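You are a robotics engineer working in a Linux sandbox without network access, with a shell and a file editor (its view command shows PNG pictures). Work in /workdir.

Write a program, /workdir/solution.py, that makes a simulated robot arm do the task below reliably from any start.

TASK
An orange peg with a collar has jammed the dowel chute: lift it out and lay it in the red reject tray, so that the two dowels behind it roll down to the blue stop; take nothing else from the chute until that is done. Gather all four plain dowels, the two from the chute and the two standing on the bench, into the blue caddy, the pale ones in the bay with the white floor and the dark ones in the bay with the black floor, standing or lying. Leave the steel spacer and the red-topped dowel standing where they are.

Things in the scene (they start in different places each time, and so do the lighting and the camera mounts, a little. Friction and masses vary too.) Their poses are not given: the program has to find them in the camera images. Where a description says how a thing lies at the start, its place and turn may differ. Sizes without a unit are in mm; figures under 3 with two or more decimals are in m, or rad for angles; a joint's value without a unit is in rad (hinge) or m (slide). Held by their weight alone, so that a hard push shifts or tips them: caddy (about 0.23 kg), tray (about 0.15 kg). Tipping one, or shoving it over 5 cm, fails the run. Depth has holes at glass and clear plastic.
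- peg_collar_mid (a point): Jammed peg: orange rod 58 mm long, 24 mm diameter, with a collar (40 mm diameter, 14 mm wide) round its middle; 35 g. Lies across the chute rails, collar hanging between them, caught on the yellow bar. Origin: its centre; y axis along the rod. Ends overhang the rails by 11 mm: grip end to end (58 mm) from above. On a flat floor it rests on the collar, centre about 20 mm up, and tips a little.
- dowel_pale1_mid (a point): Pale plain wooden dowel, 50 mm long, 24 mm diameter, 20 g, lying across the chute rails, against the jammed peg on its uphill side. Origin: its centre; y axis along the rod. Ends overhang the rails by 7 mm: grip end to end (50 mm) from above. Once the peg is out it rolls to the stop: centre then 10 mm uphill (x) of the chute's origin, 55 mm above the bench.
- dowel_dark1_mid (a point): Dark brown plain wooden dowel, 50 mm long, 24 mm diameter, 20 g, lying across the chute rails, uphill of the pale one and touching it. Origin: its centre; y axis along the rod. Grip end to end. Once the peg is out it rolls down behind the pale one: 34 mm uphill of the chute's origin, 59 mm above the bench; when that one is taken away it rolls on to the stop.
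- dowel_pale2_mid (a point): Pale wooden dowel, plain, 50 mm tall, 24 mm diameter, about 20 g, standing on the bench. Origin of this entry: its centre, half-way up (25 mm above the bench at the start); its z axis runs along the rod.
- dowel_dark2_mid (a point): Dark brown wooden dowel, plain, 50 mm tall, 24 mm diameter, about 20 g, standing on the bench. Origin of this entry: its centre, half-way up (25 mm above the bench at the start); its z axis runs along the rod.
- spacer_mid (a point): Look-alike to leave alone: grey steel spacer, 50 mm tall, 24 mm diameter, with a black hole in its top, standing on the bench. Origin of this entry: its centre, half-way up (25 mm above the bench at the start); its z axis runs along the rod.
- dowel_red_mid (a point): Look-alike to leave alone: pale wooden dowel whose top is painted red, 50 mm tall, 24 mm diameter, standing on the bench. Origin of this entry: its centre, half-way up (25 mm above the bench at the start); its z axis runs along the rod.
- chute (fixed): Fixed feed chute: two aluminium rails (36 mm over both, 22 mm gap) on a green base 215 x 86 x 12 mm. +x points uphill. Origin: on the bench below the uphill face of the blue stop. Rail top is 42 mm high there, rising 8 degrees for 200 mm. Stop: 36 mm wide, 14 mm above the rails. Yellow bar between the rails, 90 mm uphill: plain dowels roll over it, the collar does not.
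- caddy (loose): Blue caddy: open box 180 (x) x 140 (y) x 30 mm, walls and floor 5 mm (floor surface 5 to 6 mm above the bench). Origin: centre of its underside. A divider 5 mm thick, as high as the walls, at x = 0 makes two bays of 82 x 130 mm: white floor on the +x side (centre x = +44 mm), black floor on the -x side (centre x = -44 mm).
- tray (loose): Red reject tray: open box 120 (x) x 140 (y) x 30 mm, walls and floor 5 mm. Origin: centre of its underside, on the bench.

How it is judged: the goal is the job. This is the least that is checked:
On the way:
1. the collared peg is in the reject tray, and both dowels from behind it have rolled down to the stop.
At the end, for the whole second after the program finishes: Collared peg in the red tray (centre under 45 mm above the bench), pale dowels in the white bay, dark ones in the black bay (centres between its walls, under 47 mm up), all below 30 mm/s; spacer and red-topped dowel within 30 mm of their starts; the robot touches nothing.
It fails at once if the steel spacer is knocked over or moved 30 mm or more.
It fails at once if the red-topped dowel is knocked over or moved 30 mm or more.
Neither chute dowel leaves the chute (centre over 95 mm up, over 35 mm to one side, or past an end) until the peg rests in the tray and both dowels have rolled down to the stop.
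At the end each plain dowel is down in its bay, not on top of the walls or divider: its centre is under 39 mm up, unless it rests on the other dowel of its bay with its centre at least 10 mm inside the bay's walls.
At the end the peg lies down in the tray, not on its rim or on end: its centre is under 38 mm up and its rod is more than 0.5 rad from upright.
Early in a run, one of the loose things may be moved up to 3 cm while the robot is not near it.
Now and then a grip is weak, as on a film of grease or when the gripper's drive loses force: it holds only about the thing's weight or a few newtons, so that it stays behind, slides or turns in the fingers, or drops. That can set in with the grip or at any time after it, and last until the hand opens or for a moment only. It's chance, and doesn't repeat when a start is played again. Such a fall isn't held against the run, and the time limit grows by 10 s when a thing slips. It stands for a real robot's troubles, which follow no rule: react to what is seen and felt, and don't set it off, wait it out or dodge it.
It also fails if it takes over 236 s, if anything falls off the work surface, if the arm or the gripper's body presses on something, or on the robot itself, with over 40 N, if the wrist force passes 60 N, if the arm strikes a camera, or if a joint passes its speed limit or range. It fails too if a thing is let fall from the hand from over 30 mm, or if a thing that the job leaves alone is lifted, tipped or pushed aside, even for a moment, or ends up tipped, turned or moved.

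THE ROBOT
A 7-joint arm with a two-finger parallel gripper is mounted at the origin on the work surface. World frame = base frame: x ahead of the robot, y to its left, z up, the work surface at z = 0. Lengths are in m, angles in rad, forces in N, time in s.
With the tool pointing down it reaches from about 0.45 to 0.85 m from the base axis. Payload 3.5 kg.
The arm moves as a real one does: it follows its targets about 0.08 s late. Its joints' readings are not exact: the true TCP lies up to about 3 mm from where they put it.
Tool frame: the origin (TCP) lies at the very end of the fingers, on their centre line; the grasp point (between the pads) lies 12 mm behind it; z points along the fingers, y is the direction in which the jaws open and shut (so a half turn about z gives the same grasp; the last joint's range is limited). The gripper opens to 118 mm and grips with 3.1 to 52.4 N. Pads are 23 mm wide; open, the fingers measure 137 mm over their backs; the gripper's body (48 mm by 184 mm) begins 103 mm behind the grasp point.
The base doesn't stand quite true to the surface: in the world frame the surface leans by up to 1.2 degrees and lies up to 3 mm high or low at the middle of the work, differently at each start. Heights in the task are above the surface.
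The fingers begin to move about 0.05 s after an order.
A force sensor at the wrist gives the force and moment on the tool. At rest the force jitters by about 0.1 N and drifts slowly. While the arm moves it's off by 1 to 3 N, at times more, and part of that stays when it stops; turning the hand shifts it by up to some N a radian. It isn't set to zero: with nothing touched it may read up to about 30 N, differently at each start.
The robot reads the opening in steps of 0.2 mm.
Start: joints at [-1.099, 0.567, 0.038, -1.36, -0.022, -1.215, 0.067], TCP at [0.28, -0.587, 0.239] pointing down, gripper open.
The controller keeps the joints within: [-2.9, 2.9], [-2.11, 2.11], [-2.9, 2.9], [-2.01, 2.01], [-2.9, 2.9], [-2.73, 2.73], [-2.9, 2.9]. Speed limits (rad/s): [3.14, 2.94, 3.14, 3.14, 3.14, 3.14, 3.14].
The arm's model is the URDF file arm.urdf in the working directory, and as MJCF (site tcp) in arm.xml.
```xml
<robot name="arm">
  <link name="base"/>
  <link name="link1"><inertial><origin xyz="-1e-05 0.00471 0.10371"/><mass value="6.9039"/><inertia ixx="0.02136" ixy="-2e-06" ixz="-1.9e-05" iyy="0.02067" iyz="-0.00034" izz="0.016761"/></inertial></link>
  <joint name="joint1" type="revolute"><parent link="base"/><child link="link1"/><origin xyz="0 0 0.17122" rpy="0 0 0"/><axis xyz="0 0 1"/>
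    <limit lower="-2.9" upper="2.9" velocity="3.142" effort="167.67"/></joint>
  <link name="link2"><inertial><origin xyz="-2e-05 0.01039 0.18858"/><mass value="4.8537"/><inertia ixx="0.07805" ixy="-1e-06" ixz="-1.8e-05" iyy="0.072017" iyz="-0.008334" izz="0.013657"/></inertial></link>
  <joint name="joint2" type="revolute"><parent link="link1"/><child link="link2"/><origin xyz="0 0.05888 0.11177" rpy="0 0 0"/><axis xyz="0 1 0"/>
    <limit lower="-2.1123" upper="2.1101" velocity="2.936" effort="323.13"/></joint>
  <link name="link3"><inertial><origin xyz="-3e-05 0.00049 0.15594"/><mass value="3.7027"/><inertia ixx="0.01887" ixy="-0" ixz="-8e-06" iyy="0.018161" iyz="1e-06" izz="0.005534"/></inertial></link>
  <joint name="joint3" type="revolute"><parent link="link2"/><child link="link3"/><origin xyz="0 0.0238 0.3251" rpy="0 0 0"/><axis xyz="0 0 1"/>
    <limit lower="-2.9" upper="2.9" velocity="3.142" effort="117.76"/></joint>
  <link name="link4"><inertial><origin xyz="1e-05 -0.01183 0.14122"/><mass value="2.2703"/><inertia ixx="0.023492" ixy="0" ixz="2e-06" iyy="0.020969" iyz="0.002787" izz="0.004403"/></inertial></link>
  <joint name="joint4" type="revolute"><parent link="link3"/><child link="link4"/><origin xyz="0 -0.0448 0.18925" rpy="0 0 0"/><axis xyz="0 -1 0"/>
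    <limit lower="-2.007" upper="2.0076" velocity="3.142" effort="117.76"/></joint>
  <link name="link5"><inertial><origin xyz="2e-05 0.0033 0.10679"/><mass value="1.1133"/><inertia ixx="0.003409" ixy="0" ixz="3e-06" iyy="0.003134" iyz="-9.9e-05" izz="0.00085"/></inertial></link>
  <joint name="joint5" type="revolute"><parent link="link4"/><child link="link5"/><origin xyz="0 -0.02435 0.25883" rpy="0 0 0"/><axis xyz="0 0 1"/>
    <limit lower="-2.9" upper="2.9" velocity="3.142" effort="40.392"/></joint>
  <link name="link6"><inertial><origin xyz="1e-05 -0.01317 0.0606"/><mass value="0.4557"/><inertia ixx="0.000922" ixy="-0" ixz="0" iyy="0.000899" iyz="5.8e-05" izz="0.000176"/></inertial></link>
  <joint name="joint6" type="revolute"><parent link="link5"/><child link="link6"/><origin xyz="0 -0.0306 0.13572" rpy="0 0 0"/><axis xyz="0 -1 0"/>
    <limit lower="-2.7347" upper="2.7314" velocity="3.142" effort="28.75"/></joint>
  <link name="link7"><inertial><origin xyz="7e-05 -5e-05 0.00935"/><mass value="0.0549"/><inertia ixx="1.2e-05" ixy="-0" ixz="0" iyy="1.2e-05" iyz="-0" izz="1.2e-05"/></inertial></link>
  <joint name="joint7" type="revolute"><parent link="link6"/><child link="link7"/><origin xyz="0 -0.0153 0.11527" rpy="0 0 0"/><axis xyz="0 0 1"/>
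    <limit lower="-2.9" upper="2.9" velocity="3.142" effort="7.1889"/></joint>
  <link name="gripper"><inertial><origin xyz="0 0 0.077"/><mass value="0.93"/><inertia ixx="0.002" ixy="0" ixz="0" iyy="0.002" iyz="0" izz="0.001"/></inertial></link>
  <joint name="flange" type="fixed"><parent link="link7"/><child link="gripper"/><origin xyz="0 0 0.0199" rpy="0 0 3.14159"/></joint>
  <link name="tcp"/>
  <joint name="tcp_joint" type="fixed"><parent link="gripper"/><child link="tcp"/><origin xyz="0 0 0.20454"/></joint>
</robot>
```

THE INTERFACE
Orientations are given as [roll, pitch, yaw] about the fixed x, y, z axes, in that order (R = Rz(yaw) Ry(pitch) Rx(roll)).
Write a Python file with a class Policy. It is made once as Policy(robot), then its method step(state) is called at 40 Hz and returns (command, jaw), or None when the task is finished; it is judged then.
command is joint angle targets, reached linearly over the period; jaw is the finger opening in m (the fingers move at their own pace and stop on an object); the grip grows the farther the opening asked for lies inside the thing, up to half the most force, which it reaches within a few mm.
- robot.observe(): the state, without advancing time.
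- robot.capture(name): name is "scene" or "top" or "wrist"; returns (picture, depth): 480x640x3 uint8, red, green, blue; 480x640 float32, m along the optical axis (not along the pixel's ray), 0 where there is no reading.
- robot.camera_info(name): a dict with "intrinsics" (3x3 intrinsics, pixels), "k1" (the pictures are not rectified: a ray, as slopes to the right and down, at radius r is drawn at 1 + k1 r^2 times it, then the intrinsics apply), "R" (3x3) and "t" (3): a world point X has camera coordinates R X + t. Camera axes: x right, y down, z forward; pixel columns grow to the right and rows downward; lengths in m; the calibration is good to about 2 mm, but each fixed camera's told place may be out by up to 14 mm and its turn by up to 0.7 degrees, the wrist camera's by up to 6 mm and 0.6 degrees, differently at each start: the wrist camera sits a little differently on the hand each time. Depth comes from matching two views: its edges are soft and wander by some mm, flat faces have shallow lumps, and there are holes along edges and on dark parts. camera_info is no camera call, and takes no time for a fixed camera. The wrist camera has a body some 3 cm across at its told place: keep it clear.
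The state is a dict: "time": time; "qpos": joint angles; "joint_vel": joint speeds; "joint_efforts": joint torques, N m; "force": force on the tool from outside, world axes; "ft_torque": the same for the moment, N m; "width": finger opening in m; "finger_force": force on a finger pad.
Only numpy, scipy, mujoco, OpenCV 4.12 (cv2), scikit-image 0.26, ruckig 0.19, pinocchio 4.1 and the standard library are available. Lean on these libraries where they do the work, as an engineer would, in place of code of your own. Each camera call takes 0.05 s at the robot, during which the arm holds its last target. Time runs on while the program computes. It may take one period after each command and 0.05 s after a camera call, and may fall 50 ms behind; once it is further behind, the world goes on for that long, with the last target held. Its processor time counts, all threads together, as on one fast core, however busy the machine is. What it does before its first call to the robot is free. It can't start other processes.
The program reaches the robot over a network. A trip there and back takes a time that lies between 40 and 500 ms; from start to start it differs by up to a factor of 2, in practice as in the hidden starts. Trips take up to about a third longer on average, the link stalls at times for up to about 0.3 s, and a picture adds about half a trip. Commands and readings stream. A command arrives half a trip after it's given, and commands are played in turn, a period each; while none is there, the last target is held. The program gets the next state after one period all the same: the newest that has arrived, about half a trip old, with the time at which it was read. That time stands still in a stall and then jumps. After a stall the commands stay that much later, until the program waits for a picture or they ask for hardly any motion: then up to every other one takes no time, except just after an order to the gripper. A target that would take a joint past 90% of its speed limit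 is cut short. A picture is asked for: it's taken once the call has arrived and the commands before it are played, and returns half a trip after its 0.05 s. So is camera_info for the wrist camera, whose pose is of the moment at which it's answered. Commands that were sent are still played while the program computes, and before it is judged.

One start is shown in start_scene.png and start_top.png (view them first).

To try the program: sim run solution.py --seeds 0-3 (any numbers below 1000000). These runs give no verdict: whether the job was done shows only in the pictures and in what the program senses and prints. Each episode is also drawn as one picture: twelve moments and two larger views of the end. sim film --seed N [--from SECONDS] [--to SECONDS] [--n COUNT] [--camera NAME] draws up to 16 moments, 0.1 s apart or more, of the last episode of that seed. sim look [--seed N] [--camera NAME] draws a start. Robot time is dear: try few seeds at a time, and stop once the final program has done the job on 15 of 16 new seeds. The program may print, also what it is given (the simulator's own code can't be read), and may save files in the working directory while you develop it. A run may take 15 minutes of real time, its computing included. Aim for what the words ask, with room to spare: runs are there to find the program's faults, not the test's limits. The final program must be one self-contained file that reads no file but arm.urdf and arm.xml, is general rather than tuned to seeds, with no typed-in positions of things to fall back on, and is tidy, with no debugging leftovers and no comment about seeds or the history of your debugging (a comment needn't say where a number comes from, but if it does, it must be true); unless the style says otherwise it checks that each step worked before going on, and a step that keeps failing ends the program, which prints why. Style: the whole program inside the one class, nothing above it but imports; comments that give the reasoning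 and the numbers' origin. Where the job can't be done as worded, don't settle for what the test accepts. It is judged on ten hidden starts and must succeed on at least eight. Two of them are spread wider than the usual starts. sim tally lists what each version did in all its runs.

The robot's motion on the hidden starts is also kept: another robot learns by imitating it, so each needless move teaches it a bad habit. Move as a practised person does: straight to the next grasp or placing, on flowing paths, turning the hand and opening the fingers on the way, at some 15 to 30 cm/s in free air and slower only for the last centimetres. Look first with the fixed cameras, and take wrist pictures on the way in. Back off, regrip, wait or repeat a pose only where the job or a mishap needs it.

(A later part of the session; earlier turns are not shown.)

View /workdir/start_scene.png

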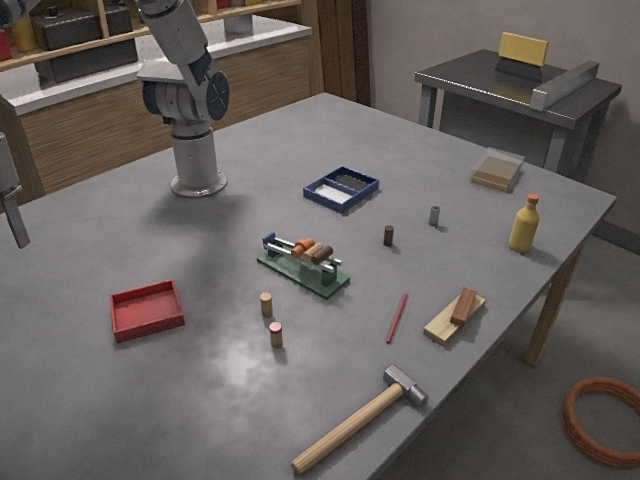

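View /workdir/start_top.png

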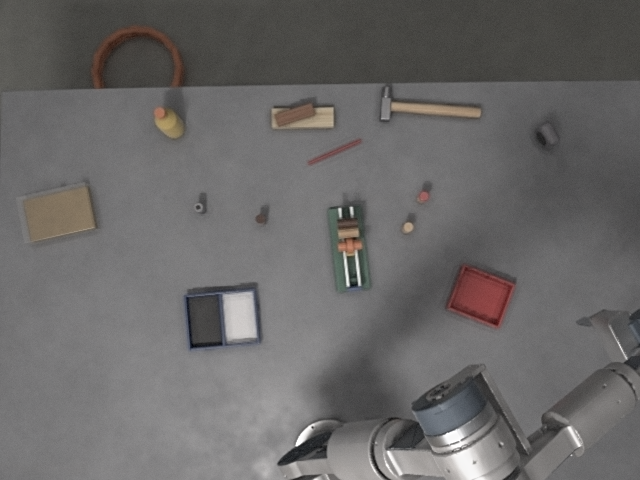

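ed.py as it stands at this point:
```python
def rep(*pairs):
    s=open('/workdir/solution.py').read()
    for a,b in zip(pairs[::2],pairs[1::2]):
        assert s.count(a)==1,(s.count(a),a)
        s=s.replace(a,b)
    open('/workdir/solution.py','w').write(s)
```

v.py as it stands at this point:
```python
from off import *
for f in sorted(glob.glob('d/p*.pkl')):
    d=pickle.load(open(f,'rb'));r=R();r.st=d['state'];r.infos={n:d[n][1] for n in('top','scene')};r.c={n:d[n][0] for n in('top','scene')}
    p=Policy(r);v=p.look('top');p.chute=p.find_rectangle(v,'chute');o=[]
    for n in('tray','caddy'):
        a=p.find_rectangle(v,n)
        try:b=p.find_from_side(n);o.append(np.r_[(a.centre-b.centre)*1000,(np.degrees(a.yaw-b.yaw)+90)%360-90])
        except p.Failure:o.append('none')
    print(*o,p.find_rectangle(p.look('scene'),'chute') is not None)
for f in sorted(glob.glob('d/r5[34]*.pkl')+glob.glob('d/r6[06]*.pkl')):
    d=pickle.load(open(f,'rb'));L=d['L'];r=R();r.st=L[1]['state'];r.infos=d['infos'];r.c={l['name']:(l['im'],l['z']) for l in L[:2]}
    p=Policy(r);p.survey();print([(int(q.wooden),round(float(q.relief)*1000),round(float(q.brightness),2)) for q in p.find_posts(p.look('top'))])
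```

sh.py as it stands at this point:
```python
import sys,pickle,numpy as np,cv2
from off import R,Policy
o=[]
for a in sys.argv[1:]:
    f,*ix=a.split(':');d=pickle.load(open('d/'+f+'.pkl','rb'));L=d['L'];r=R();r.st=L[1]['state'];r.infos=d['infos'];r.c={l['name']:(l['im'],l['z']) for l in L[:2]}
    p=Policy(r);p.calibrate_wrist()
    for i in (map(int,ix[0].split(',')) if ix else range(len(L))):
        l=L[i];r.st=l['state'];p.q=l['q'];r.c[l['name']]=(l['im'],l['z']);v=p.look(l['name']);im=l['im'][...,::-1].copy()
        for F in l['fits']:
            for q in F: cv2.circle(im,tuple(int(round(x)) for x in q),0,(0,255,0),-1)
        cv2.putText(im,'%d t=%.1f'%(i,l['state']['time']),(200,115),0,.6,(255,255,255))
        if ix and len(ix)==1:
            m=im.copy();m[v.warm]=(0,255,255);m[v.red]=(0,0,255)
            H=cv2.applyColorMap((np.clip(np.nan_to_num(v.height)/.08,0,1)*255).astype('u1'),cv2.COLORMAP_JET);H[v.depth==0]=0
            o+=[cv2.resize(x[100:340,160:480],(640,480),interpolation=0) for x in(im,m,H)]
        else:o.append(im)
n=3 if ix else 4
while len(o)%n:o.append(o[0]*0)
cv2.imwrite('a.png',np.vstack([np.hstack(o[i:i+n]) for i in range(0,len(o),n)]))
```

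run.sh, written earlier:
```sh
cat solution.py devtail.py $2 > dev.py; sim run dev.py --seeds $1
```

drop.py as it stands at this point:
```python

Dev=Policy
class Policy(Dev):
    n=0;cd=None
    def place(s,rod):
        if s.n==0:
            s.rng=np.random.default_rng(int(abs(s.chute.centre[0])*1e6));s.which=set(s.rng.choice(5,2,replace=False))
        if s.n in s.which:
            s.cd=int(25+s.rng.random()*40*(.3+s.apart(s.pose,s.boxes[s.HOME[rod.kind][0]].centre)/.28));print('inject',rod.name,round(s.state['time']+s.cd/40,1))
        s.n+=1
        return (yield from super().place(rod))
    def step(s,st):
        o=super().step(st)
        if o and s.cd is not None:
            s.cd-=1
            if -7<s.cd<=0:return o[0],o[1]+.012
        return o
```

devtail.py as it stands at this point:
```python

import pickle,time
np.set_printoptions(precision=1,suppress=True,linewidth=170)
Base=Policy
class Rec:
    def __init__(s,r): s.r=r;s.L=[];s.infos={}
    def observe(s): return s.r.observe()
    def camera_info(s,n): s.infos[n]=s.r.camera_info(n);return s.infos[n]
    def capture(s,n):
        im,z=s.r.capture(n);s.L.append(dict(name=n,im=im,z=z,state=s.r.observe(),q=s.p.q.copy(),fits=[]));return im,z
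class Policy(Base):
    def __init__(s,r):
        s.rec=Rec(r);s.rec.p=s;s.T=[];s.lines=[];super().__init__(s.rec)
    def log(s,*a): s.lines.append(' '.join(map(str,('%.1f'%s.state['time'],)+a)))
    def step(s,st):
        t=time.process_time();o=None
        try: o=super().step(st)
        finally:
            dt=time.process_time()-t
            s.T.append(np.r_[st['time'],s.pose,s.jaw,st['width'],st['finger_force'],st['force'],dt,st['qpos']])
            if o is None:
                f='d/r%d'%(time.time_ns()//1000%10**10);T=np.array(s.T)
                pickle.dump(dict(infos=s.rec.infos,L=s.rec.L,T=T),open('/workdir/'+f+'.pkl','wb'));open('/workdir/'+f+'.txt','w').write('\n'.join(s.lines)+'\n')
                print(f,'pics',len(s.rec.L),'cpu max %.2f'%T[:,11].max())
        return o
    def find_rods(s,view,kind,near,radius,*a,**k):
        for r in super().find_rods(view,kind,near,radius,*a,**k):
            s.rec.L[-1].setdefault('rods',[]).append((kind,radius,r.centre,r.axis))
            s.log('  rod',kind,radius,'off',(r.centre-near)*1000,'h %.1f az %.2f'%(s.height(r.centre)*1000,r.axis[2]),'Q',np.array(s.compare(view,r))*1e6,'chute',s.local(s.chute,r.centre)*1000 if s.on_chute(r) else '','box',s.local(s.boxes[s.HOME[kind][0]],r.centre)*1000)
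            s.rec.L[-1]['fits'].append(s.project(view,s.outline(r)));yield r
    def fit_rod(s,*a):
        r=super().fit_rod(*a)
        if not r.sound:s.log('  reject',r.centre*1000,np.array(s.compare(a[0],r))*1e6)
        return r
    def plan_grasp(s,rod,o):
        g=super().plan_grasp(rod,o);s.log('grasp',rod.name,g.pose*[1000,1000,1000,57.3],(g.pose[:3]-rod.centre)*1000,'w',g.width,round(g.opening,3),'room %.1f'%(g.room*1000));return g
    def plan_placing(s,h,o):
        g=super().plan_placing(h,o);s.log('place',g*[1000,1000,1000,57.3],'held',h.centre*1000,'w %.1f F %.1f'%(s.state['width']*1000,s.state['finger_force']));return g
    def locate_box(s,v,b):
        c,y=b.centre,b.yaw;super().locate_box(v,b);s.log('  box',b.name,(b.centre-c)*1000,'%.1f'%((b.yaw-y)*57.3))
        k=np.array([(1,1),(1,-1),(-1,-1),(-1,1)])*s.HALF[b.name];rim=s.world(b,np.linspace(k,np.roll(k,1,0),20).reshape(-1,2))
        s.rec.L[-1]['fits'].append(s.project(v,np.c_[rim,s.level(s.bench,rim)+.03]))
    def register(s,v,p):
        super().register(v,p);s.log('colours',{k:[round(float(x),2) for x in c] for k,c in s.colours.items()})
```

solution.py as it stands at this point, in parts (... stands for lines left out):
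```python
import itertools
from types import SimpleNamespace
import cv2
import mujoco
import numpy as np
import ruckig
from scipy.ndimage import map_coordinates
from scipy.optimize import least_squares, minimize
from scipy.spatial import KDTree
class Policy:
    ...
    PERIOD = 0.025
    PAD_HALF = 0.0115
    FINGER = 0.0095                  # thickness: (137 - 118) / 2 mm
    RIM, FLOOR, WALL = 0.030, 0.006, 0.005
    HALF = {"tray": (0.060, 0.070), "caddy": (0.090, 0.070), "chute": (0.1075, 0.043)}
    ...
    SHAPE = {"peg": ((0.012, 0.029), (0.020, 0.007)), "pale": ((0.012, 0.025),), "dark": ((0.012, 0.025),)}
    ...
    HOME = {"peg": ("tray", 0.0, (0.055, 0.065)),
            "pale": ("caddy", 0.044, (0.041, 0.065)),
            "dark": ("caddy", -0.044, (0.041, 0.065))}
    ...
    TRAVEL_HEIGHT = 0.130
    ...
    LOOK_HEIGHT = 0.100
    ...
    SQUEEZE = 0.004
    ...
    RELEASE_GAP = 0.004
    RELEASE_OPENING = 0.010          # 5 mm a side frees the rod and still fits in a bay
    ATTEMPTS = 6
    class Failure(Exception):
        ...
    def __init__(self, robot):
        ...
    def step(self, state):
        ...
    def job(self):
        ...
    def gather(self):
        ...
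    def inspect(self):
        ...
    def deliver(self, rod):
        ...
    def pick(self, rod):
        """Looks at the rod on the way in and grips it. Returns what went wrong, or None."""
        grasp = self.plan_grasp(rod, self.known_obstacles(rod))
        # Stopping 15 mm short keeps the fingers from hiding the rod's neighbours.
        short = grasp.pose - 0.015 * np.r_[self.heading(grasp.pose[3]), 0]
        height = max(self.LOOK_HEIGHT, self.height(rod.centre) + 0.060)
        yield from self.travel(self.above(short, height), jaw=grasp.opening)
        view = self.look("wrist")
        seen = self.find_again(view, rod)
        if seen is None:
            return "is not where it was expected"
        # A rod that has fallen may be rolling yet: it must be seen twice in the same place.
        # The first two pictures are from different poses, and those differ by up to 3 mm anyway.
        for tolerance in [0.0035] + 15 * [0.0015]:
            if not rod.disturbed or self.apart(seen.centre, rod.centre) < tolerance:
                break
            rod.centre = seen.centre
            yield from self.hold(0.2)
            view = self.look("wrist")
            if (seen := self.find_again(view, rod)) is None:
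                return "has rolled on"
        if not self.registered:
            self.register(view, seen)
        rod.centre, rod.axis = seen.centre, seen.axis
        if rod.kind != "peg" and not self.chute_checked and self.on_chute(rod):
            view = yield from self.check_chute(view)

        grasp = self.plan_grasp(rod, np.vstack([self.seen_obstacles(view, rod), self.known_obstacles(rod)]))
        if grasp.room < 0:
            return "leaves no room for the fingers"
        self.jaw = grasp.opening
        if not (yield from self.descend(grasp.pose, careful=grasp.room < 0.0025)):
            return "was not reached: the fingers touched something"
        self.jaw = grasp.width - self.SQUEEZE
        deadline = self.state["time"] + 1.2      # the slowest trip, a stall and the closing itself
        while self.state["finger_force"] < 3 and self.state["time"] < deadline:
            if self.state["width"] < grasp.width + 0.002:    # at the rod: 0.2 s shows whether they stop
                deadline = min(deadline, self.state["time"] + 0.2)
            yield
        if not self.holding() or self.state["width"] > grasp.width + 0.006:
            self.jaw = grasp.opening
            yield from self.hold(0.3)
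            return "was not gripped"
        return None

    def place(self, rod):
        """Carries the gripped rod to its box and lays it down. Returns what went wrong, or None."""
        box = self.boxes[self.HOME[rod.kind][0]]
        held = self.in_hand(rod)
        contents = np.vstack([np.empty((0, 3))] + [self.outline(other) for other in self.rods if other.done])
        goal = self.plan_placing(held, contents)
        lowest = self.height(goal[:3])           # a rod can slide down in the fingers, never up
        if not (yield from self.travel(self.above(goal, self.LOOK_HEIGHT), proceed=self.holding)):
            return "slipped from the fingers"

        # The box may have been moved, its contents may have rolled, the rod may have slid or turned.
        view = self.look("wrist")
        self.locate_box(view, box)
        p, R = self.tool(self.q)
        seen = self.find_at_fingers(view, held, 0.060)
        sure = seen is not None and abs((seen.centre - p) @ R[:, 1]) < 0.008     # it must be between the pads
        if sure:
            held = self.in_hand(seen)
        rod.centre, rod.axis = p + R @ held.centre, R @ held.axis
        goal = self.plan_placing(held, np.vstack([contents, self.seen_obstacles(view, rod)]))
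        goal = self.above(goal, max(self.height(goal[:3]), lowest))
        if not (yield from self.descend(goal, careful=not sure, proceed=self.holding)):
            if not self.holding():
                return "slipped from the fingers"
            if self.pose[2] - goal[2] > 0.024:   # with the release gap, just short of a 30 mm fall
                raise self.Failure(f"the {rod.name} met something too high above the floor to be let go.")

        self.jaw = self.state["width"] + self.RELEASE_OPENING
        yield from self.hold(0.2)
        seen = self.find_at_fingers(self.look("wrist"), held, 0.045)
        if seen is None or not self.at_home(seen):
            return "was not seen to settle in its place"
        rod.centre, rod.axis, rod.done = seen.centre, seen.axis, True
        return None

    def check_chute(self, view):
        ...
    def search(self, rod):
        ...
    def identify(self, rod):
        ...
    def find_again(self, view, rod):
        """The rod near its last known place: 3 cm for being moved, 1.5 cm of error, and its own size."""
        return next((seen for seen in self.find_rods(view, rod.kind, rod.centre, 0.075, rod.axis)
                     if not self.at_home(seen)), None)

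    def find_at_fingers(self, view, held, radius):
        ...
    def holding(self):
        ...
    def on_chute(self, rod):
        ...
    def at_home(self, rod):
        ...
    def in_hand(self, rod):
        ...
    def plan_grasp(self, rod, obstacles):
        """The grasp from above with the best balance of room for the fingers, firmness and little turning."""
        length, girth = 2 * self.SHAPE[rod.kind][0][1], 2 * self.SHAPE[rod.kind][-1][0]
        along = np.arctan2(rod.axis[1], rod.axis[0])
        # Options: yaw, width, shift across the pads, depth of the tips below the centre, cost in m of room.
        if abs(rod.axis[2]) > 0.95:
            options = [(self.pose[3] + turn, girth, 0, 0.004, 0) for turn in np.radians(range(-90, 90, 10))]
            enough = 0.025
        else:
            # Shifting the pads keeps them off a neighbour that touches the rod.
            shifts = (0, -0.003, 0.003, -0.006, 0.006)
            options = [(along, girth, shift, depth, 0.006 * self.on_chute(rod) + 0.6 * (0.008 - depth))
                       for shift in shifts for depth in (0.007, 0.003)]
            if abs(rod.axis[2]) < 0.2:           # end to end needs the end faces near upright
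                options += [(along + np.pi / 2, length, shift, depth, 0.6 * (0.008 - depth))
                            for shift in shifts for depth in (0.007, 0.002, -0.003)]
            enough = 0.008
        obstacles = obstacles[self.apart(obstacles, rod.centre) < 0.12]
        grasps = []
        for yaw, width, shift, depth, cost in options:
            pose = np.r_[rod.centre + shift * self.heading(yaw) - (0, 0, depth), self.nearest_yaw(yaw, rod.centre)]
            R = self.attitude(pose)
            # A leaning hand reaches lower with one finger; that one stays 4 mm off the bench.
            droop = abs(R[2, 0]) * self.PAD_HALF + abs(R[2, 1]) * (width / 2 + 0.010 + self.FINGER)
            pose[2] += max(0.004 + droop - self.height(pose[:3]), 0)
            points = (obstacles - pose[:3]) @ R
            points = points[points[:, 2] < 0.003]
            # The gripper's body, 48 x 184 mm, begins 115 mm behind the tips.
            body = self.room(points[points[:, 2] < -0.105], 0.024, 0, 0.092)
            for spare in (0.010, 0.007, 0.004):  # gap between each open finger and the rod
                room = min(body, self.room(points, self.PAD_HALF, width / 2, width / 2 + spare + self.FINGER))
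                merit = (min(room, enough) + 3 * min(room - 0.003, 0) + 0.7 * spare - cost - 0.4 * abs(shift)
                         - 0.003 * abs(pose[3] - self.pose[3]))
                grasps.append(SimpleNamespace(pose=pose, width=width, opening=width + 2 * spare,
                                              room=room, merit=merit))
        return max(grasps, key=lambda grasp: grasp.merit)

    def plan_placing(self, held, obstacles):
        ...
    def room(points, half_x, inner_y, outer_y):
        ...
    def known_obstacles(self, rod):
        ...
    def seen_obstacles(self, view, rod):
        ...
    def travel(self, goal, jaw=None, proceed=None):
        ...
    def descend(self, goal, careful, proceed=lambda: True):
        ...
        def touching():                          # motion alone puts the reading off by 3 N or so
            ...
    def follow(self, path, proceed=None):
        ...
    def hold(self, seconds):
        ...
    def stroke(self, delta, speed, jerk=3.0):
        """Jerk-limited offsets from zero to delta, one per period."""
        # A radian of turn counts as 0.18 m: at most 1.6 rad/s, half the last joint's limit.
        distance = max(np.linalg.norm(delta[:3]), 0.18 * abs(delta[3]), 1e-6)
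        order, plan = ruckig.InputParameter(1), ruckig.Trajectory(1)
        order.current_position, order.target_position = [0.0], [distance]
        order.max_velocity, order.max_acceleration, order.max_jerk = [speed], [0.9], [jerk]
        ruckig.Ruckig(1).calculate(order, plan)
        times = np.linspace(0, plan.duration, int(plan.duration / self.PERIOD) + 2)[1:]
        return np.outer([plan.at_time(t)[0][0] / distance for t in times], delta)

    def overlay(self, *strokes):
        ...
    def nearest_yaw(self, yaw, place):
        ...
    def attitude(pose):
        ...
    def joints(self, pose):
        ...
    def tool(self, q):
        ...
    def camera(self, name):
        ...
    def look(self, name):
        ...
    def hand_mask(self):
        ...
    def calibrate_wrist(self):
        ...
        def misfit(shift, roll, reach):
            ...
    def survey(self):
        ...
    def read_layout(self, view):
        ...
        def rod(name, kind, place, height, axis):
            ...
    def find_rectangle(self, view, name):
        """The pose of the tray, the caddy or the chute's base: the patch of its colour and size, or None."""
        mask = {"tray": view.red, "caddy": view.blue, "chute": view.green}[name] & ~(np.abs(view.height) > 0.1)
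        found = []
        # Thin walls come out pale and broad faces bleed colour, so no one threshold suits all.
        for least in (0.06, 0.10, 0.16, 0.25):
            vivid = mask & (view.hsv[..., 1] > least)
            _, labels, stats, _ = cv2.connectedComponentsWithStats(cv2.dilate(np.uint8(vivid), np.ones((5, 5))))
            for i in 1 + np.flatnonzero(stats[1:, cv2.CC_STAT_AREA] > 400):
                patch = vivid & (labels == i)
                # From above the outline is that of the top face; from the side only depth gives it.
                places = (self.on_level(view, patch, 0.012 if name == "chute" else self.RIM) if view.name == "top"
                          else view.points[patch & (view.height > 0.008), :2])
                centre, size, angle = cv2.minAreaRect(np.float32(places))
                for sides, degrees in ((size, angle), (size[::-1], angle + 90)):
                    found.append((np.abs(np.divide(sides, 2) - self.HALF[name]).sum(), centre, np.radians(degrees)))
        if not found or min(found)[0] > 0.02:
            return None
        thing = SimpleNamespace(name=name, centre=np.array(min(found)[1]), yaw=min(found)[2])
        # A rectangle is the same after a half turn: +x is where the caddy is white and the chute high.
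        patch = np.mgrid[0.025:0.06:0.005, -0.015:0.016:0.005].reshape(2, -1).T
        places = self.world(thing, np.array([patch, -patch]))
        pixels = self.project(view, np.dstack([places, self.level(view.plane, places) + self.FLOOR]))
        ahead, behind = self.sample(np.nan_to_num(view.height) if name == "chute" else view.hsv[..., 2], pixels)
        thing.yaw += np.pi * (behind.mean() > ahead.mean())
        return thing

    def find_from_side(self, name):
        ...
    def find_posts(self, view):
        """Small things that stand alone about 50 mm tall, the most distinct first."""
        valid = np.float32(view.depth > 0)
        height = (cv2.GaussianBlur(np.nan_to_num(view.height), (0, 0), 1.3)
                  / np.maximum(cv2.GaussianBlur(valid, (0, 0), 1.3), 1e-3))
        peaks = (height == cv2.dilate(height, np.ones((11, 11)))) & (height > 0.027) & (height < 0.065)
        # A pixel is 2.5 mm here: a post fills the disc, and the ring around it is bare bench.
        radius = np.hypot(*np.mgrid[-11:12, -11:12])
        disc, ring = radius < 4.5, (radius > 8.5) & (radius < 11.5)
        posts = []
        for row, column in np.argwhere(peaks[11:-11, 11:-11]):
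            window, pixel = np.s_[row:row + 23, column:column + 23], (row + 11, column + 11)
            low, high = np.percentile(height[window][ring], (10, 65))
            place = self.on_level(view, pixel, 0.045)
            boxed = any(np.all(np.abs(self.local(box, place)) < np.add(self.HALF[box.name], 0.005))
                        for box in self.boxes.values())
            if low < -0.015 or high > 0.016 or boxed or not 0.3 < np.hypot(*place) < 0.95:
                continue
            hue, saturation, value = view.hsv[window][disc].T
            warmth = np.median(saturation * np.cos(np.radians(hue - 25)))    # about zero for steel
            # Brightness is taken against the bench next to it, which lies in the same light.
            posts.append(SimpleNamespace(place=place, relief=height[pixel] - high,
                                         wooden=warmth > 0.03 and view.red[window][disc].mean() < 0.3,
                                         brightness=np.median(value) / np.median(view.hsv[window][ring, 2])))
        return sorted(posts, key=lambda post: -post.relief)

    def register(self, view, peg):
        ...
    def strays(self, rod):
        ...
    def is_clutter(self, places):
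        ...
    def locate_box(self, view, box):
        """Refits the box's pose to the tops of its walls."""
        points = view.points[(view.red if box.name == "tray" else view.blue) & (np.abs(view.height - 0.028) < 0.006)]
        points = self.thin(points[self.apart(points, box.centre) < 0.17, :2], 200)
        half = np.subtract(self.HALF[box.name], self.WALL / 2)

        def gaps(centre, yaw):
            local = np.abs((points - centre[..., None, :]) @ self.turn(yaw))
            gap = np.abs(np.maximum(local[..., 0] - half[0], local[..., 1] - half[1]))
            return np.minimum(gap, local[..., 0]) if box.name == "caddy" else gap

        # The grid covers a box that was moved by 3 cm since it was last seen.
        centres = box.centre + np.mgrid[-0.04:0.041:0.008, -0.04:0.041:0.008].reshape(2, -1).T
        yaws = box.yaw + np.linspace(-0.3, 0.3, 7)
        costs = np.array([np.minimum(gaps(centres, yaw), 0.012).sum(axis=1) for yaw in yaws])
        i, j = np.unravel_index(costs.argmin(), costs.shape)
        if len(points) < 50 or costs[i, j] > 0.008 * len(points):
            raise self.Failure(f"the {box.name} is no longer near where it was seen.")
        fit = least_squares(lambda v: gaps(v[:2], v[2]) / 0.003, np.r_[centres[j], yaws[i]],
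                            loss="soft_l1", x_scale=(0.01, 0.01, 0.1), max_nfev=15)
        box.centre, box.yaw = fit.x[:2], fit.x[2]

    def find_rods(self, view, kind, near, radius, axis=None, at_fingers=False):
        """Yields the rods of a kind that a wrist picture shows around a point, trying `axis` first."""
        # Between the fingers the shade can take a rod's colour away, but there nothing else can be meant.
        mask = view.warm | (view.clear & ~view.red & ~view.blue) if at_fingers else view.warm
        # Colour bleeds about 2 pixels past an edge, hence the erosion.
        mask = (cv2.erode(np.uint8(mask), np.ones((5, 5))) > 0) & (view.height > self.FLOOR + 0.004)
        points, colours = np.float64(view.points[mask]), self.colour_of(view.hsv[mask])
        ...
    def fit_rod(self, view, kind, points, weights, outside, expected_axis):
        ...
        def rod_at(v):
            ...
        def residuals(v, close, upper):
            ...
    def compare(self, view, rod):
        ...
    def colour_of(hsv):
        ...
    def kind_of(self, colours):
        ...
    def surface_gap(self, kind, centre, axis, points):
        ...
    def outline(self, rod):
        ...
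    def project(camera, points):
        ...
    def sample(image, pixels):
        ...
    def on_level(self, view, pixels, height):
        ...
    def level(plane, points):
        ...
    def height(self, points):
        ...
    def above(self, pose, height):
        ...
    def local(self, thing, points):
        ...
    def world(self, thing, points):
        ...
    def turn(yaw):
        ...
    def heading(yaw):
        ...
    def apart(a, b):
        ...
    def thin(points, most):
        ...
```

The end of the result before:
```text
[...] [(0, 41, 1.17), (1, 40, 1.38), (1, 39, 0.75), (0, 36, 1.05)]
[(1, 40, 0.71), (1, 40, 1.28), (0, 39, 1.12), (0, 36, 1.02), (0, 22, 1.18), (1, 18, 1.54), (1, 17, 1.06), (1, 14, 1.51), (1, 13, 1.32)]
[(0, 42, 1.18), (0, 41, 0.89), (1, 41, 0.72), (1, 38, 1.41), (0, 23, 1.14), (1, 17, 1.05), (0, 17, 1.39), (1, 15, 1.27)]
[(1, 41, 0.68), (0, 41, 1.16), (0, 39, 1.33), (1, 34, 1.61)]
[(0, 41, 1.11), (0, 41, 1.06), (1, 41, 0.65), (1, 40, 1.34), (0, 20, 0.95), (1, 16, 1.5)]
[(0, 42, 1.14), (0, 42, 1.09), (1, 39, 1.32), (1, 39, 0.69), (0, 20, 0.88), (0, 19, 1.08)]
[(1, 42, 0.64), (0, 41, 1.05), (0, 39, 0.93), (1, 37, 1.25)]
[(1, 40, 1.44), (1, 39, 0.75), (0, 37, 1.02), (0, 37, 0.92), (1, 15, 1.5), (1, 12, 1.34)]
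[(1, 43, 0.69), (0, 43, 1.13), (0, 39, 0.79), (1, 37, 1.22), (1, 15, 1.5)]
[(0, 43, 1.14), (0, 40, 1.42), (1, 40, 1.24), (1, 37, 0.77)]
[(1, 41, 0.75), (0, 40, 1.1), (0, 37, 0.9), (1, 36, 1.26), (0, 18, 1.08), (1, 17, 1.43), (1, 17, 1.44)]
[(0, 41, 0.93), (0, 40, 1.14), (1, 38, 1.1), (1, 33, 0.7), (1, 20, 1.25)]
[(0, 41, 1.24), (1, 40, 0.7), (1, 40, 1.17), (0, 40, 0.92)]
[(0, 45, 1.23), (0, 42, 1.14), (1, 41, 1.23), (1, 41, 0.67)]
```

```bash
cd /workdir; python3 - <<'E'
from ed import rep
rep('(view.height > 0.008), :2])','(view.height > 0.7 * top), :2])',
'self.on_level(view, patch, 0.012 if name == "chute" else self.RIM) if','self.on_level(view, patch, top) if',
'''        found = []
        # Thin''','''        top, found = 0.012 if name == "chute" else self.RIM, []
        # Thin''',
'''            if low < -0.015 or high > 0.016 or boxed''','''            # Posts were measured to rise 33 mm or more over the ring, corners of other things 24 mm at most.
            relief = height[pixel] - high
            if low < -0.015 or relief < 0.026 or boxed''','relief=height[pixel] - high,','relief=relief,',
'''        yaws = box.yaw + np.linspace(-0.3, 0.3, 7)
''','''        yaws = box.yaw + np.linspace(-0.3, 0.3, 7)
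        if box.name == "tray":                   # so near square that from afar its sides can be mixed up
            yaws = np.r_[yaws, yaws + np.pi / 2]
''')
E
python3 v.py | cut -c1-120; mv d/r*.txt old; sed -i 's/s.rng.random()\*40\*(.3+/s.rng.random()*34*(.0+/; s/set(s.rng.choice(5,2,replace=False))/{0,int(s.rng.integers(2,6))}/' drop.py;  sh run.sh 18-21 drop.py | grep -v drawn
```

```text
[  5.8 -15.5 178.9] [  3.6 -10.4  -0.2] True
[ 0.2 -4.1 -5.2] [ 4.2 -3.5 -1.3] True
[  8.4  -2.2 180.7] [-3.9 -3.3 -0.3] True
[  4.5  -9.9 182. ] [ 4.  -4.3  0.6] True
none [ 0.8 -5.8  0.2] True
[  1.4  -6.5 180.7] [  3.1 -11.7   2.4] True
[ -4.   -0.9 179.9] [10.  -5.6 -0.2] True
[ 0.9 -9.1 91.7] [ 7.1 -3.5  1.4] True
[  5.3  -3.6 179.5] [-2.9 -4.8 -1.3] True
[  5.4 -12.1 179.3] [  6.4 -12.6  -0.6] True
[  7.6  -3.5 181.9] [ 2.8 -3.5  0.1] True
[ 6.9 -4.2  1.3] [  5.6 -12.    2.2] True
[(1, 41, 0.68), (0, 41, 1.16), (0, 39, 1.33), (1, 34, 1.61)]
[(0, 38, 1.22), (1, 38, 0.65), (1, 37, 1.46), (0, 37, 0.82)]
[(1, 41, 0.68), (0, 41, 1.16), (0, 39, 1.33), (1, 34, 1.61)]
[(0, 43, 0.95), (0, 43, 1.06), (1, 40, 1.21), (1, 39, 0.68)]
[(0, 43, 1.09), (1, 38, 0.71), (0, 37, 0.99), (1, 37, 1.53)]
[(0, 40, 1.08), (0, 40, 1.16), (1, 39, 1.32), (1, 36, 0.76)]
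[(0, 41, 1.17), (1, 40, 1.38), (1, 39, 0.75), (0, 36, 1.05)]
[(1, 40, 0.71), (1, 40, 1.28), (0, 39, 1.12), (0, 36, 1.02)]
[(0, 42, 1.18), (0, 41, 0.89), (1, 41, 0.72), (1, 38, 1.41)]
[(1, 41, 0.68), (0, 41, 1.16), (0, 39, 1.33), (1, 34, 1.61)]
[(0, 41, 1.11), (0, 41, 1.06), (1, 41, 0.65), (1, 40, 1.34)]
[(0, 42, 1.14), (0, 42, 1.09), (1, 39, 1.32), (1, 39, 0.69)]
[(1, 42, 0.64), (0, 41, 1.05), (0, 39, 0.93), (1, 37, 1.25)]
[(1, 40, 1.44), (1, 39, 0.75), (0, 37, 1.02), (0, 37, 0.92)]
[(1, 43, 0.69), (0, 43, 1.13), (0, 39, 0.79), (1, 37, 1.22)]
[(0, 43, 1.14), (0, 40, 1.42), (1, 40, 1.24), (1, 37, 0.77)]
[(1, 41, 0.75), (0, 40, 1.1), (0, 37, 0.9), (1, 36, 1.26)]
[(0, 41, 0.93), (0, 40, 1.14), (1, 38, 1.1), (1, 33, 0.7)]
[(0, 41, 1.24), (1, 40, 0.7), (1, 40, 1.17), (0, 40, 0.92)]
[(0, 45, 1.23), (0, 42, 1.14), (1, 41, 1.23), (1, 41, 0.67)]
seed 18: ran (62.73 s, 0.72 s of it while the program computed)
  peaks (forces smoothed over 0.04 s; joint_speed as a share of its limit): {'wrist_N': 13.3, 'joint_speed': 0.41}
  printed:
    inject peg 6.9
    The peg slipped from the fingers.
    inject pale bench dowel 50.3
    The pale bench dowel slipped from the fingers.
    Done: the peg is in the tray and the four dowels are in their bays.
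    d/r7219095941 pics 22 cpu max 0.21
seed 19: ran (64.83 s, 0.72 s of it while the program computed)
  peaks (forces smoothed over 0.04 s; joint_speed as a share of its limit): {'wrist_N': 4.34, 'joint_speed': 0.69}
  printed:
    inject peg 7.3
    The peg slipped from the fingers.
    inject pale bench dowel 24.0
    The pale bench dowel slipped from the fingers.
    Done: the peg is in the tray and the four dowels are in their bays.
    d/r7223140559 pics 24 cpu max 0.17
seed 20: ran (22.63 s, 0.53 s of it while the program computed)
  peaks (forces smoothed over 0.04 s; joint_speed as a share of its limit): {'wrist_N': 2.43, 'joint_speed': 0.28}
  printed:
    inject peg 6.9
    The peg slipped from the fingers.
    The peg leaves no room for the fingers.
    The peg leaves no room for the fingers.
    The peg leaves no room for the fingers.
    The peg leaves no room for the fingers.
    The peg leaves no room for the fingers.
    Stopped: after 6 attempts the peg leaves no room for the fingers.
    d/r7192469095 pics 14 cpu max 0.16
seed 21: ran (61.06 s, 0.58 s of it while the program computed)
  peaks (forces smoothed over 0.04 s; joint_speed as a share of its limit): {'wrist_N': 15.06, 'joint_speed': 0.56}
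  printed:
    inject peg 6.9
    The peg slipped from the fingers.
    inject pale bench dowel 31.1
    The pale bench dowel slipped from the fingers.
    Done: the peg is in the tray and the four dowels are in their bays.
    d/r7216507146 pics 25 cpu max 0.22
4 run
```

```bash
cd /workdir; sed -n 5,14p d/r7192469095.txt; grep -A5 " 0.25 " d/r72*.txt | cut -c1-150; python3 sh.py r7192469095:3,4,5: r7219095941:4: r7223140559:4: r7216507146:4:; python3 - <<'E'
import pickle,numpy as np
T=pickle.load(open('/workdir/d/r7223140559.pkl','rb'))['T'];k=np.r_[True,np.diff(T[:,0])>.015];T=T[k]
v=abs(np.diff(T[:,12:],axis=0))/np.diff(T[:,0])[:,None];i=v.max(1).argmax();print(T[i,:5],v[i])
E
```

View /workdir/a.png

```text
6.0 place [ 453.3 -326.6   28.6    1.6] held [-0.1  0.  -7.5] w 58.1 F 17.4
9.0   rod peg 0.25 off [ -6.3 109.3 -10.4] h 20.3 az -0.35 Q [1370.     0.  1486.6] chute  box [-26.9 103.8]
9.0 grasp peg [ 441.5 -214.8   20.2  -25. ] [-5.4  2.5 -7. ] w 0.04 0.048 room 0.2
10.6   rod peg 0.075 off [-1.9 -0.7 -2.2] h 20.3 az -0.35 Q [1406.5    0.  1464.3] chute  box [-28.6 102.6]
10.6 grasp peg [ 442.4 -216.6   18.   -26.8] [-2.7  1.4 -7. ] w 0.04 0.048 room -1.1
11.8   rod peg 0.25 off [18.4 -7.4 -9.6] h 20.3 az -0.35 Q [1417.4    0.  1478.8] chute  box [-27.9 105. ]
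11.8 grasp peg [ 440.9 -213.3   18.9  -25.1] [-5.4  2.5 -7. ] w 0.04 0.048 room 1.5
13.0   rod peg 0.075 off [-1.1 -2.1 -0.7] h 20.4 az -0.34 Q [1409.7    0.  1472.3] chute  box [-28.4 102.7]
13.0 grasp peg [ 442.5 -216.6   18.2  -25.9] [-2.7  1.3 -7. ] w 0.04 0.048 room -1.0
14.1   rod peg 0.25 off [18.9 -8.8 -9.5] h 20.4 az -0.35 Q [1407.2    0.  1484.8] chute  box [-28.1 105. ]
d/r7216507146.txt:8.7   rod peg 0.25 off [  5.   46.6 -11.6] h 19.1 az 0.01 Q [1333.4    4.1 1457.6] chute  box [-72.4 -80.7]
d/r7216507146.txt-8.7 grasp peg [ 477.4 -166.3   19.    30.5] [ 0.  0. -7.] w 0.058 0.078 room 11.0
d/r7216507146.txt-10.3   rod peg 0.075 off [ 4.5  3.8 -0.3] h 19.4 az 0.00 Q [1304.4    0.6 1355.8] chute  box [-77.6 -83.5]
d/r7216507146.txt-11.0   rod peg 0.075 off [-1.9 -0.8  0.1] h 19.3 az -0.00 Q [1314.4    0.  1356.6] chute  box [-75.7 -83. ]
d/r7216507146.txt-11.7   rod peg 0.075 off [-0.1  0.  -0. ] h 19.3 az 0.00 Q [1329.7    0.  1363.9] chute  box [-75.6 -83.1]
d/r7216507146.txt-11.7 grasp peg [ 480.  -163.3   18.9   32. ] [ 0.  0. -7.] w 0.058 0.078 room 15.0
--
d/r7216507146.txt:33.4   rod pale 0.25 off [ 28.  -94.6 -17.9] h 11.7 az -0.01 Q [ 993.1    1.4 1075.2] chute  box [ 81.8 128.8]
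d/r7216507146.txt-33.4 grasp pale bench dowel [434.5 106.3   9.8 -12.8] [ 0.  0. -7.] w 0.05 0.07 room 22.7
d/r7216507146.txt-35.0   rod pale 0.075 off [ 0.6 -1.1 -2.4] h 11.4 az -0.02 Q [ 973.3    0.  1022.1] chute  box [ 82.  130.1]
d/r7216507146.txt-35.0 grasp pale bench dowel [435.1 105.2   7.4 -13.1] [ 0.  0. -7.] w 0.05 0.07 room 24.1
d/r7216507146.txt-36.8 place [388.7 220.3  19.5   9.8] held [-1.3  0.  -5.9] w 49.9 F 26.2
d/r7216507146.txt-38.8   box caddy [-1.2  2.9] 0.7
--
d/r7219095941.txt:8.5   rod peg 0.25 off [68.9 44.1 -8. ] h 20.8 az -0.35 Q [1305.6    8.6 1441.8] chute  box [193.  154.5]
d/r7219095941.txt-8.5 grasp peg [ 512.4 -212.4   14.    80.7] [ 0.  0. -7.] w 0.04 0.06 room 39.7
d/r7219095941.txt-10.7   rod peg 0.075 off [ 0.6 -2.5  2.2] h 20.8 az -0.34 Q [1397.6    0.  1461.3] chute  box [192.9 151.9]
d/r7219095941.txt-10.7 grasp peg [ 513.1 -214.9   16.2   85. ] [ 0.  0. -7.] w 0.04 0.06 room 38.0
d/r7219095941.txt-12.3 place [ 366.7 -402.9   23.2   61.2] held [-0.4 -0.  -7.3] w 39.5 F 26.2
d/r7219095941.txt-14.7   box tray [0.7 2.5] -0.2
--
d/r7219095941.txt:52.4   rod pale 0.25 off [ 23.9 -39.5 -13. ] h 16.6 az -0.01 Q [ 989.4    0.  1030.5] chute  box [ 46.3 -11.6]
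d/r7219095941.txt:52.4   rod pale 0.25 off [  57.9 -137.1  -17.1] h 12.0 az -0.01 Q [1086.     0.6 1127.7] chute  box [  31.6 -114. ]
d/r7219095941.txt-52.4 grasp pale bench dowel [581.  254.1  11.4 -82.7] [ 0.  0. -7.] w 0.024 0.044 room 22.6
d/r7219095941.txt-54.1   rod pale 0.075 off [ 1.3  2.4 -1.3] h 11.6 az 0.01 Q [1039.1    0.  1051.1] chute  box [  33.8 -112.5]
d/r7219095941.txt-54.1 grasp pale bench dowel [582.3 256.5  10.1 -80.9] [ 0.  0. -7.] w 0.024 0.044 room 20.1
d/r7219095941.txt-55.8 place [512.4 387.5  19.3 -17.6] held [-0.1 -0.  -7.4] w 23.5 F 26.2
d/r7219095941.txt-58.0   box caddy [-3.4  0.1] -0.2
--
d/r7223140559.txt:9.0   rod peg 0.25 off [111.9  17.1  -8.5] h 19.6 az -0.06 Q [1331.7    1.2 1426.1] chute  box [211.7 179. ]
d/r7223140559.txt-9.0 grasp peg [ 605.5 -200.9   14.3   32.7] [ 0.  0. -7.] w 0.04 0.06 room 29.0
d/r7223140559.txt-10.7   rod peg 0.075 off [3.5 1.4 1.2] h 19.2 az -0.01 Q [1364.6    0.  1440.6] chute  box [215.1 180.6]
d/r7223140559.txt-11.4   rod peg 0.075 off [-2.2  0.2 -0.7] h 19.3 az -0.02 Q [1374.3    0.7 1447.4] chute  box [212.9 180.8]
d/r7223140559.txt-12.1   rod peg 0.075 off [ 0.6  0.2 -0. ] h 19.2 az -0.03 Q [1367.3    0.  1443.4] chute  box [213.5 181. ]
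d/r7223140559.txt-12.1 grasp peg [ 602.3 -202.1   14.8   31.8] [-5.1 -3.2 -7. ] w 0.04 0.06 room 3.7
--
d/r7223140559.txt:25.6   rod pale 0.25 off [  62.1 -144.4  -18. ] h 11.7 az 0.01 Q [1091.6    0.6 1133.7] chute  box [  65.3 -309.6]
d/r7223140559.txt-25.6 grasp pale bench dowel [607.  111.3   9.9 -23.5] [ 5.5 -2.4 -7. ] w 0.05 0.07 room 9.4
d/r7223140559.txt-27.4   rod pale 0.075 off [ 0.6 -2.5 -1.4] h 11.4 az 0.02 Q [ 971.2    0.  1022. ] chute  box [  65.3 -312.2]
d/r7223140559.txt-27.4 grasp pale bench dowel [604.8 110.1   8.5 -21.4] [ 2.8 -1.1 -7. ] w 0.05 0.07 room 7.8
d/r7223140559.txt-29.1 place [508.8 397.4  20.2 -16. ] held [-3.7 -0.  -7.2] w 50.1 F 5.1
d/r7223140559.txt-31.7   box caddy [2.7 6.1] -0.7
[19.5917      0.61932362 -0.22439598  0.12893266 -0.75781023] [0.06791169 0.00544141 0.7132698  0.27794089 0.51826443 0.13359635
 2.16579503]
```

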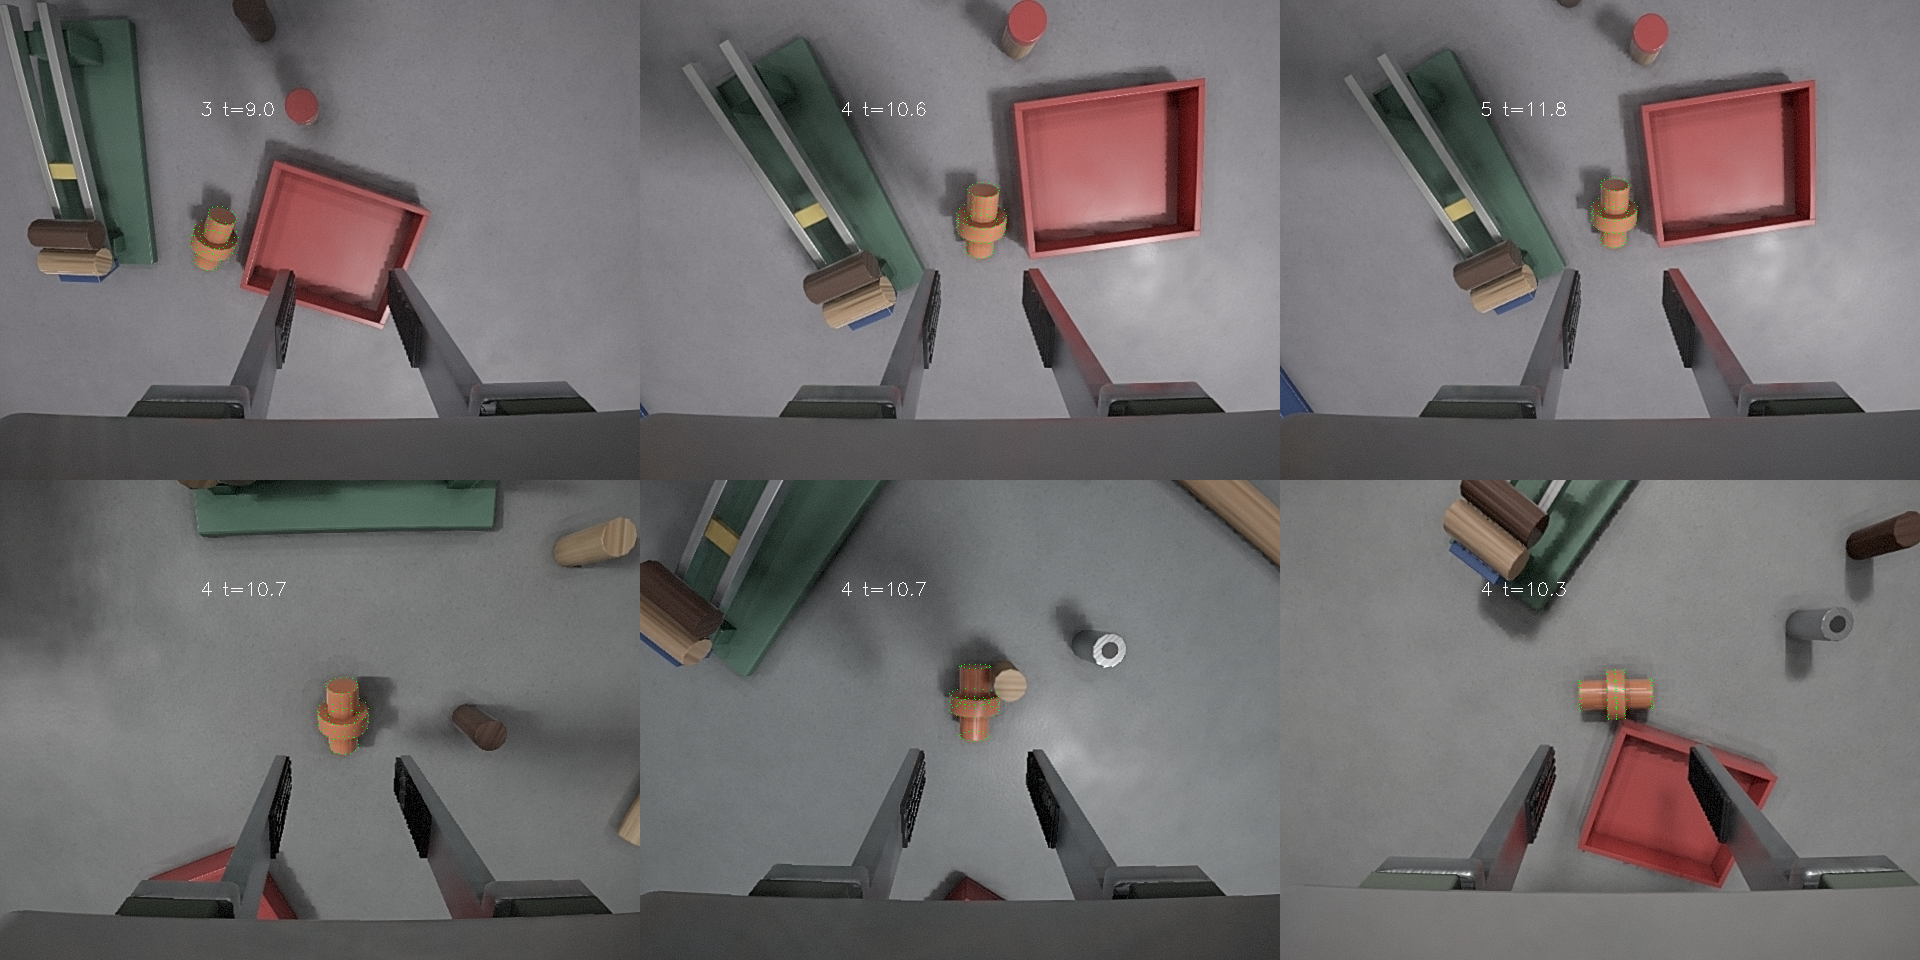

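```bash
cd /workdir; python3 - <<'E'
from ed import rep
rep('''            if abs(rod.axis[2]) < 0.2:           # end to end needs the end faces near upright
                options += [(along + np.pi / 2, length, shift, depth, 0.6 * (0.008 - depth))
                            for shift in shifts for depth in (0.007, 0.002, -0.003)]
''','''            if slope < 0.45:                     # up to there the ends' edges are still opposite each other
                options += [(along + np.pi / 2, length, shift, depth, 0.6 * (0.008 - depth) + 0.03 * slope)
                            for shift in shifts for depth in (0.007, 0.002, -0.003)]
            if rod.kind == "peg":                # 21 mm from the middle, the pads just miss the collar
                options += [(along, 0.024, shift, 0.007 - shift * rod.axis[2], 0.006 * self.on_chute(rod))
                            for shift in (-0.021, 0.021)]
''','''        along = np.arctan2(rod.axis[1], rod.axis[0])
''','''        along, slope = np.arctan2(rod.axis[1], rod.axis[0]), abs(rod.axis[2])
''','if abs(rod.axis[2]) > 0.95:','if slope > 0.95:',
'''            for spare in (0.010, 0.007, 0.004):  # gap between each open finger and the rod
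                room = min(body, self.room(points, self.PAD_HALF, width / 2, width / 2 + spare + self.FINGER))
''','''            span = length * np.sqrt(1 - slope ** 2) + 0.024 * slope if width == length else width
            for spare in (0.010, 0.007, 0.004):  # gap between each open finger and the rod
                room = min(body, self.room(points, self.PAD_HALF, width / 2, span / 2 + spare + self.FINGER))
''','width=width, opening=width + 2 * spare','width=width, span=span, opening=span + 2 * spare',
'< grasp.width + 0.002:    #','< grasp.span + 0.002:     #','> grasp.width + 0.006','> grasp.span + 0.006',
'''        # A radian of turn counts as 0.18 m: at most 1.6 rad/s, half the last joint's limit.
        distance = max(np.linalg.norm(delta[:3]), 0.18 * abs(delta[3]), 1e-6)
''','''        # A radian of turn counts as 0.18 m of way: at most 1.6 rad/s, half the last joint's limit.
        distance = max(np.linalg.norm(delta * (1, 1, 1, 0.18)), 1e-6)
''',
'''        self.locate_box(view, box)
''','''        if not self.locate_box(view, box):
            raise self.Failure(f"the {box.name} is no longer near where it was seen.")
''',
'''"""Refits the box's pose to the tops of its walls."""''','''"""Refits the box's pose to the tops of its walls. False if too little of them is in view."""''',
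'''        half = np.subtract(self.HALF[box.name], self.WALL / 2)
''','''        if len(points) < 50 or np.linalg.eigvalsh(np.cov(points.T))[0] < 0.012 ** 2:     # one wall is not enough
            return False
        half = np.subtract(self.HALF[box.name], self.WALL / 2)
''','''        if len(points) < 50 or costs[i, j] > 0.008 * len(points):
            raise self.Failure(f"the {box.name} is no longer near where it was seen.")
''','''        if costs[i, j] > 0.008 * len(points):
            return False
''','''fit.x[:2], fit.x[2]
''','''fit.x[:2], fit.x[2]
        return True

    def locate_near_boxes(self, view):
        """After a mishap a rod may lie by a wall, and it matters on which side of it."""
        for box in self.boxes.values():
            if self.apart(box.centre, self.pose) < 0.2:
                self.locate_box(view, box)
''','''        view = self.look("wrist")
        twins =''','''        view = self.look("wrist")
        self.locate_near_boxes(view)
        twins =''','''and its own size."""
''','''and its own size."""
        if rod.disturbed:
            self.locate_near_boxes(view)
''')
E
sed -i 's/;super().locate_box(v,b);/;ok=super().locate_box(v,b);/; s/+.03\]))$/+.03]));return ok/' devtail.py
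mv d/r*.txt old; sh run.sh 20,22-24 drop.py | grep -v drawn
```

```text
seed 20: ran (62.38 s, 0.58 s of it while the program computed)
  peaks (forces smoothed over 0.04 s; joint_speed as a share of its limit): {'wrist_N': 12.03, 'joint_speed': 0.49}
  printed:
    inject peg 6.9
    The peg slipped from the fingers.
    inject pale chute dowel 50.3
    The pale chute dowel slipped from the fingers.
    Done: the peg is in the tray and the four dowels are in their bays.
    d/r7293366910 pics 22 cpu max 0.16
seed 22: ran (60.6 s, 0.8 s of it while the program computed)
  peaks (forces smoothed over 0.04 s; joint_speed as a share of its limit): {'wrist_N': 8.13, 'joint_speed': 0.38}
  printed:
    inject peg 7.0
    The peg slipped from the fingers.
    inject pale chute dowel 30.5
    The pale chute dowel slipped from the fingers.
    Done: the peg is in the tray and the four dowels are in their bays.
    d/r7293342315 pics 25 cpu max 0.17
seed 23: ran (65.29 s, 0.58 s of it while the program computed)
  peaks (forces smoothed over 0.04 s; joint_speed as a share of its limit): {'wrist_N': 7.39, 'joint_speed': 0.45}
  printed:
    inject peg 8.5
    The peg slipped from the fingers.
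    inject pale chute dowel 33.0
    The pale chute dowel slipped from the fingers.
    Done: the peg is in the tray and the four dowels are in their bays.
    d/r7297829016 pics 25 cpu max 0.28
seed 24: ran (66.61 s, 0.58 s of it while the program computed)
  peaks (forces smoothed over 0.04 s; joint_speed as a share of its limit): {'wrist_N': 4.83, 'joint_speed': 0.49}
  printed:
    inject peg 7.0
    The peg slipped from the fingers.
    inject dark chute dowel 31.6
    The dark chute dowel slipped from the fingers.
    Done: the peg is in the tray and the four dowels are in their bays.
    d/r7296258570 pics 24 cpu max 0.17
4 run
```

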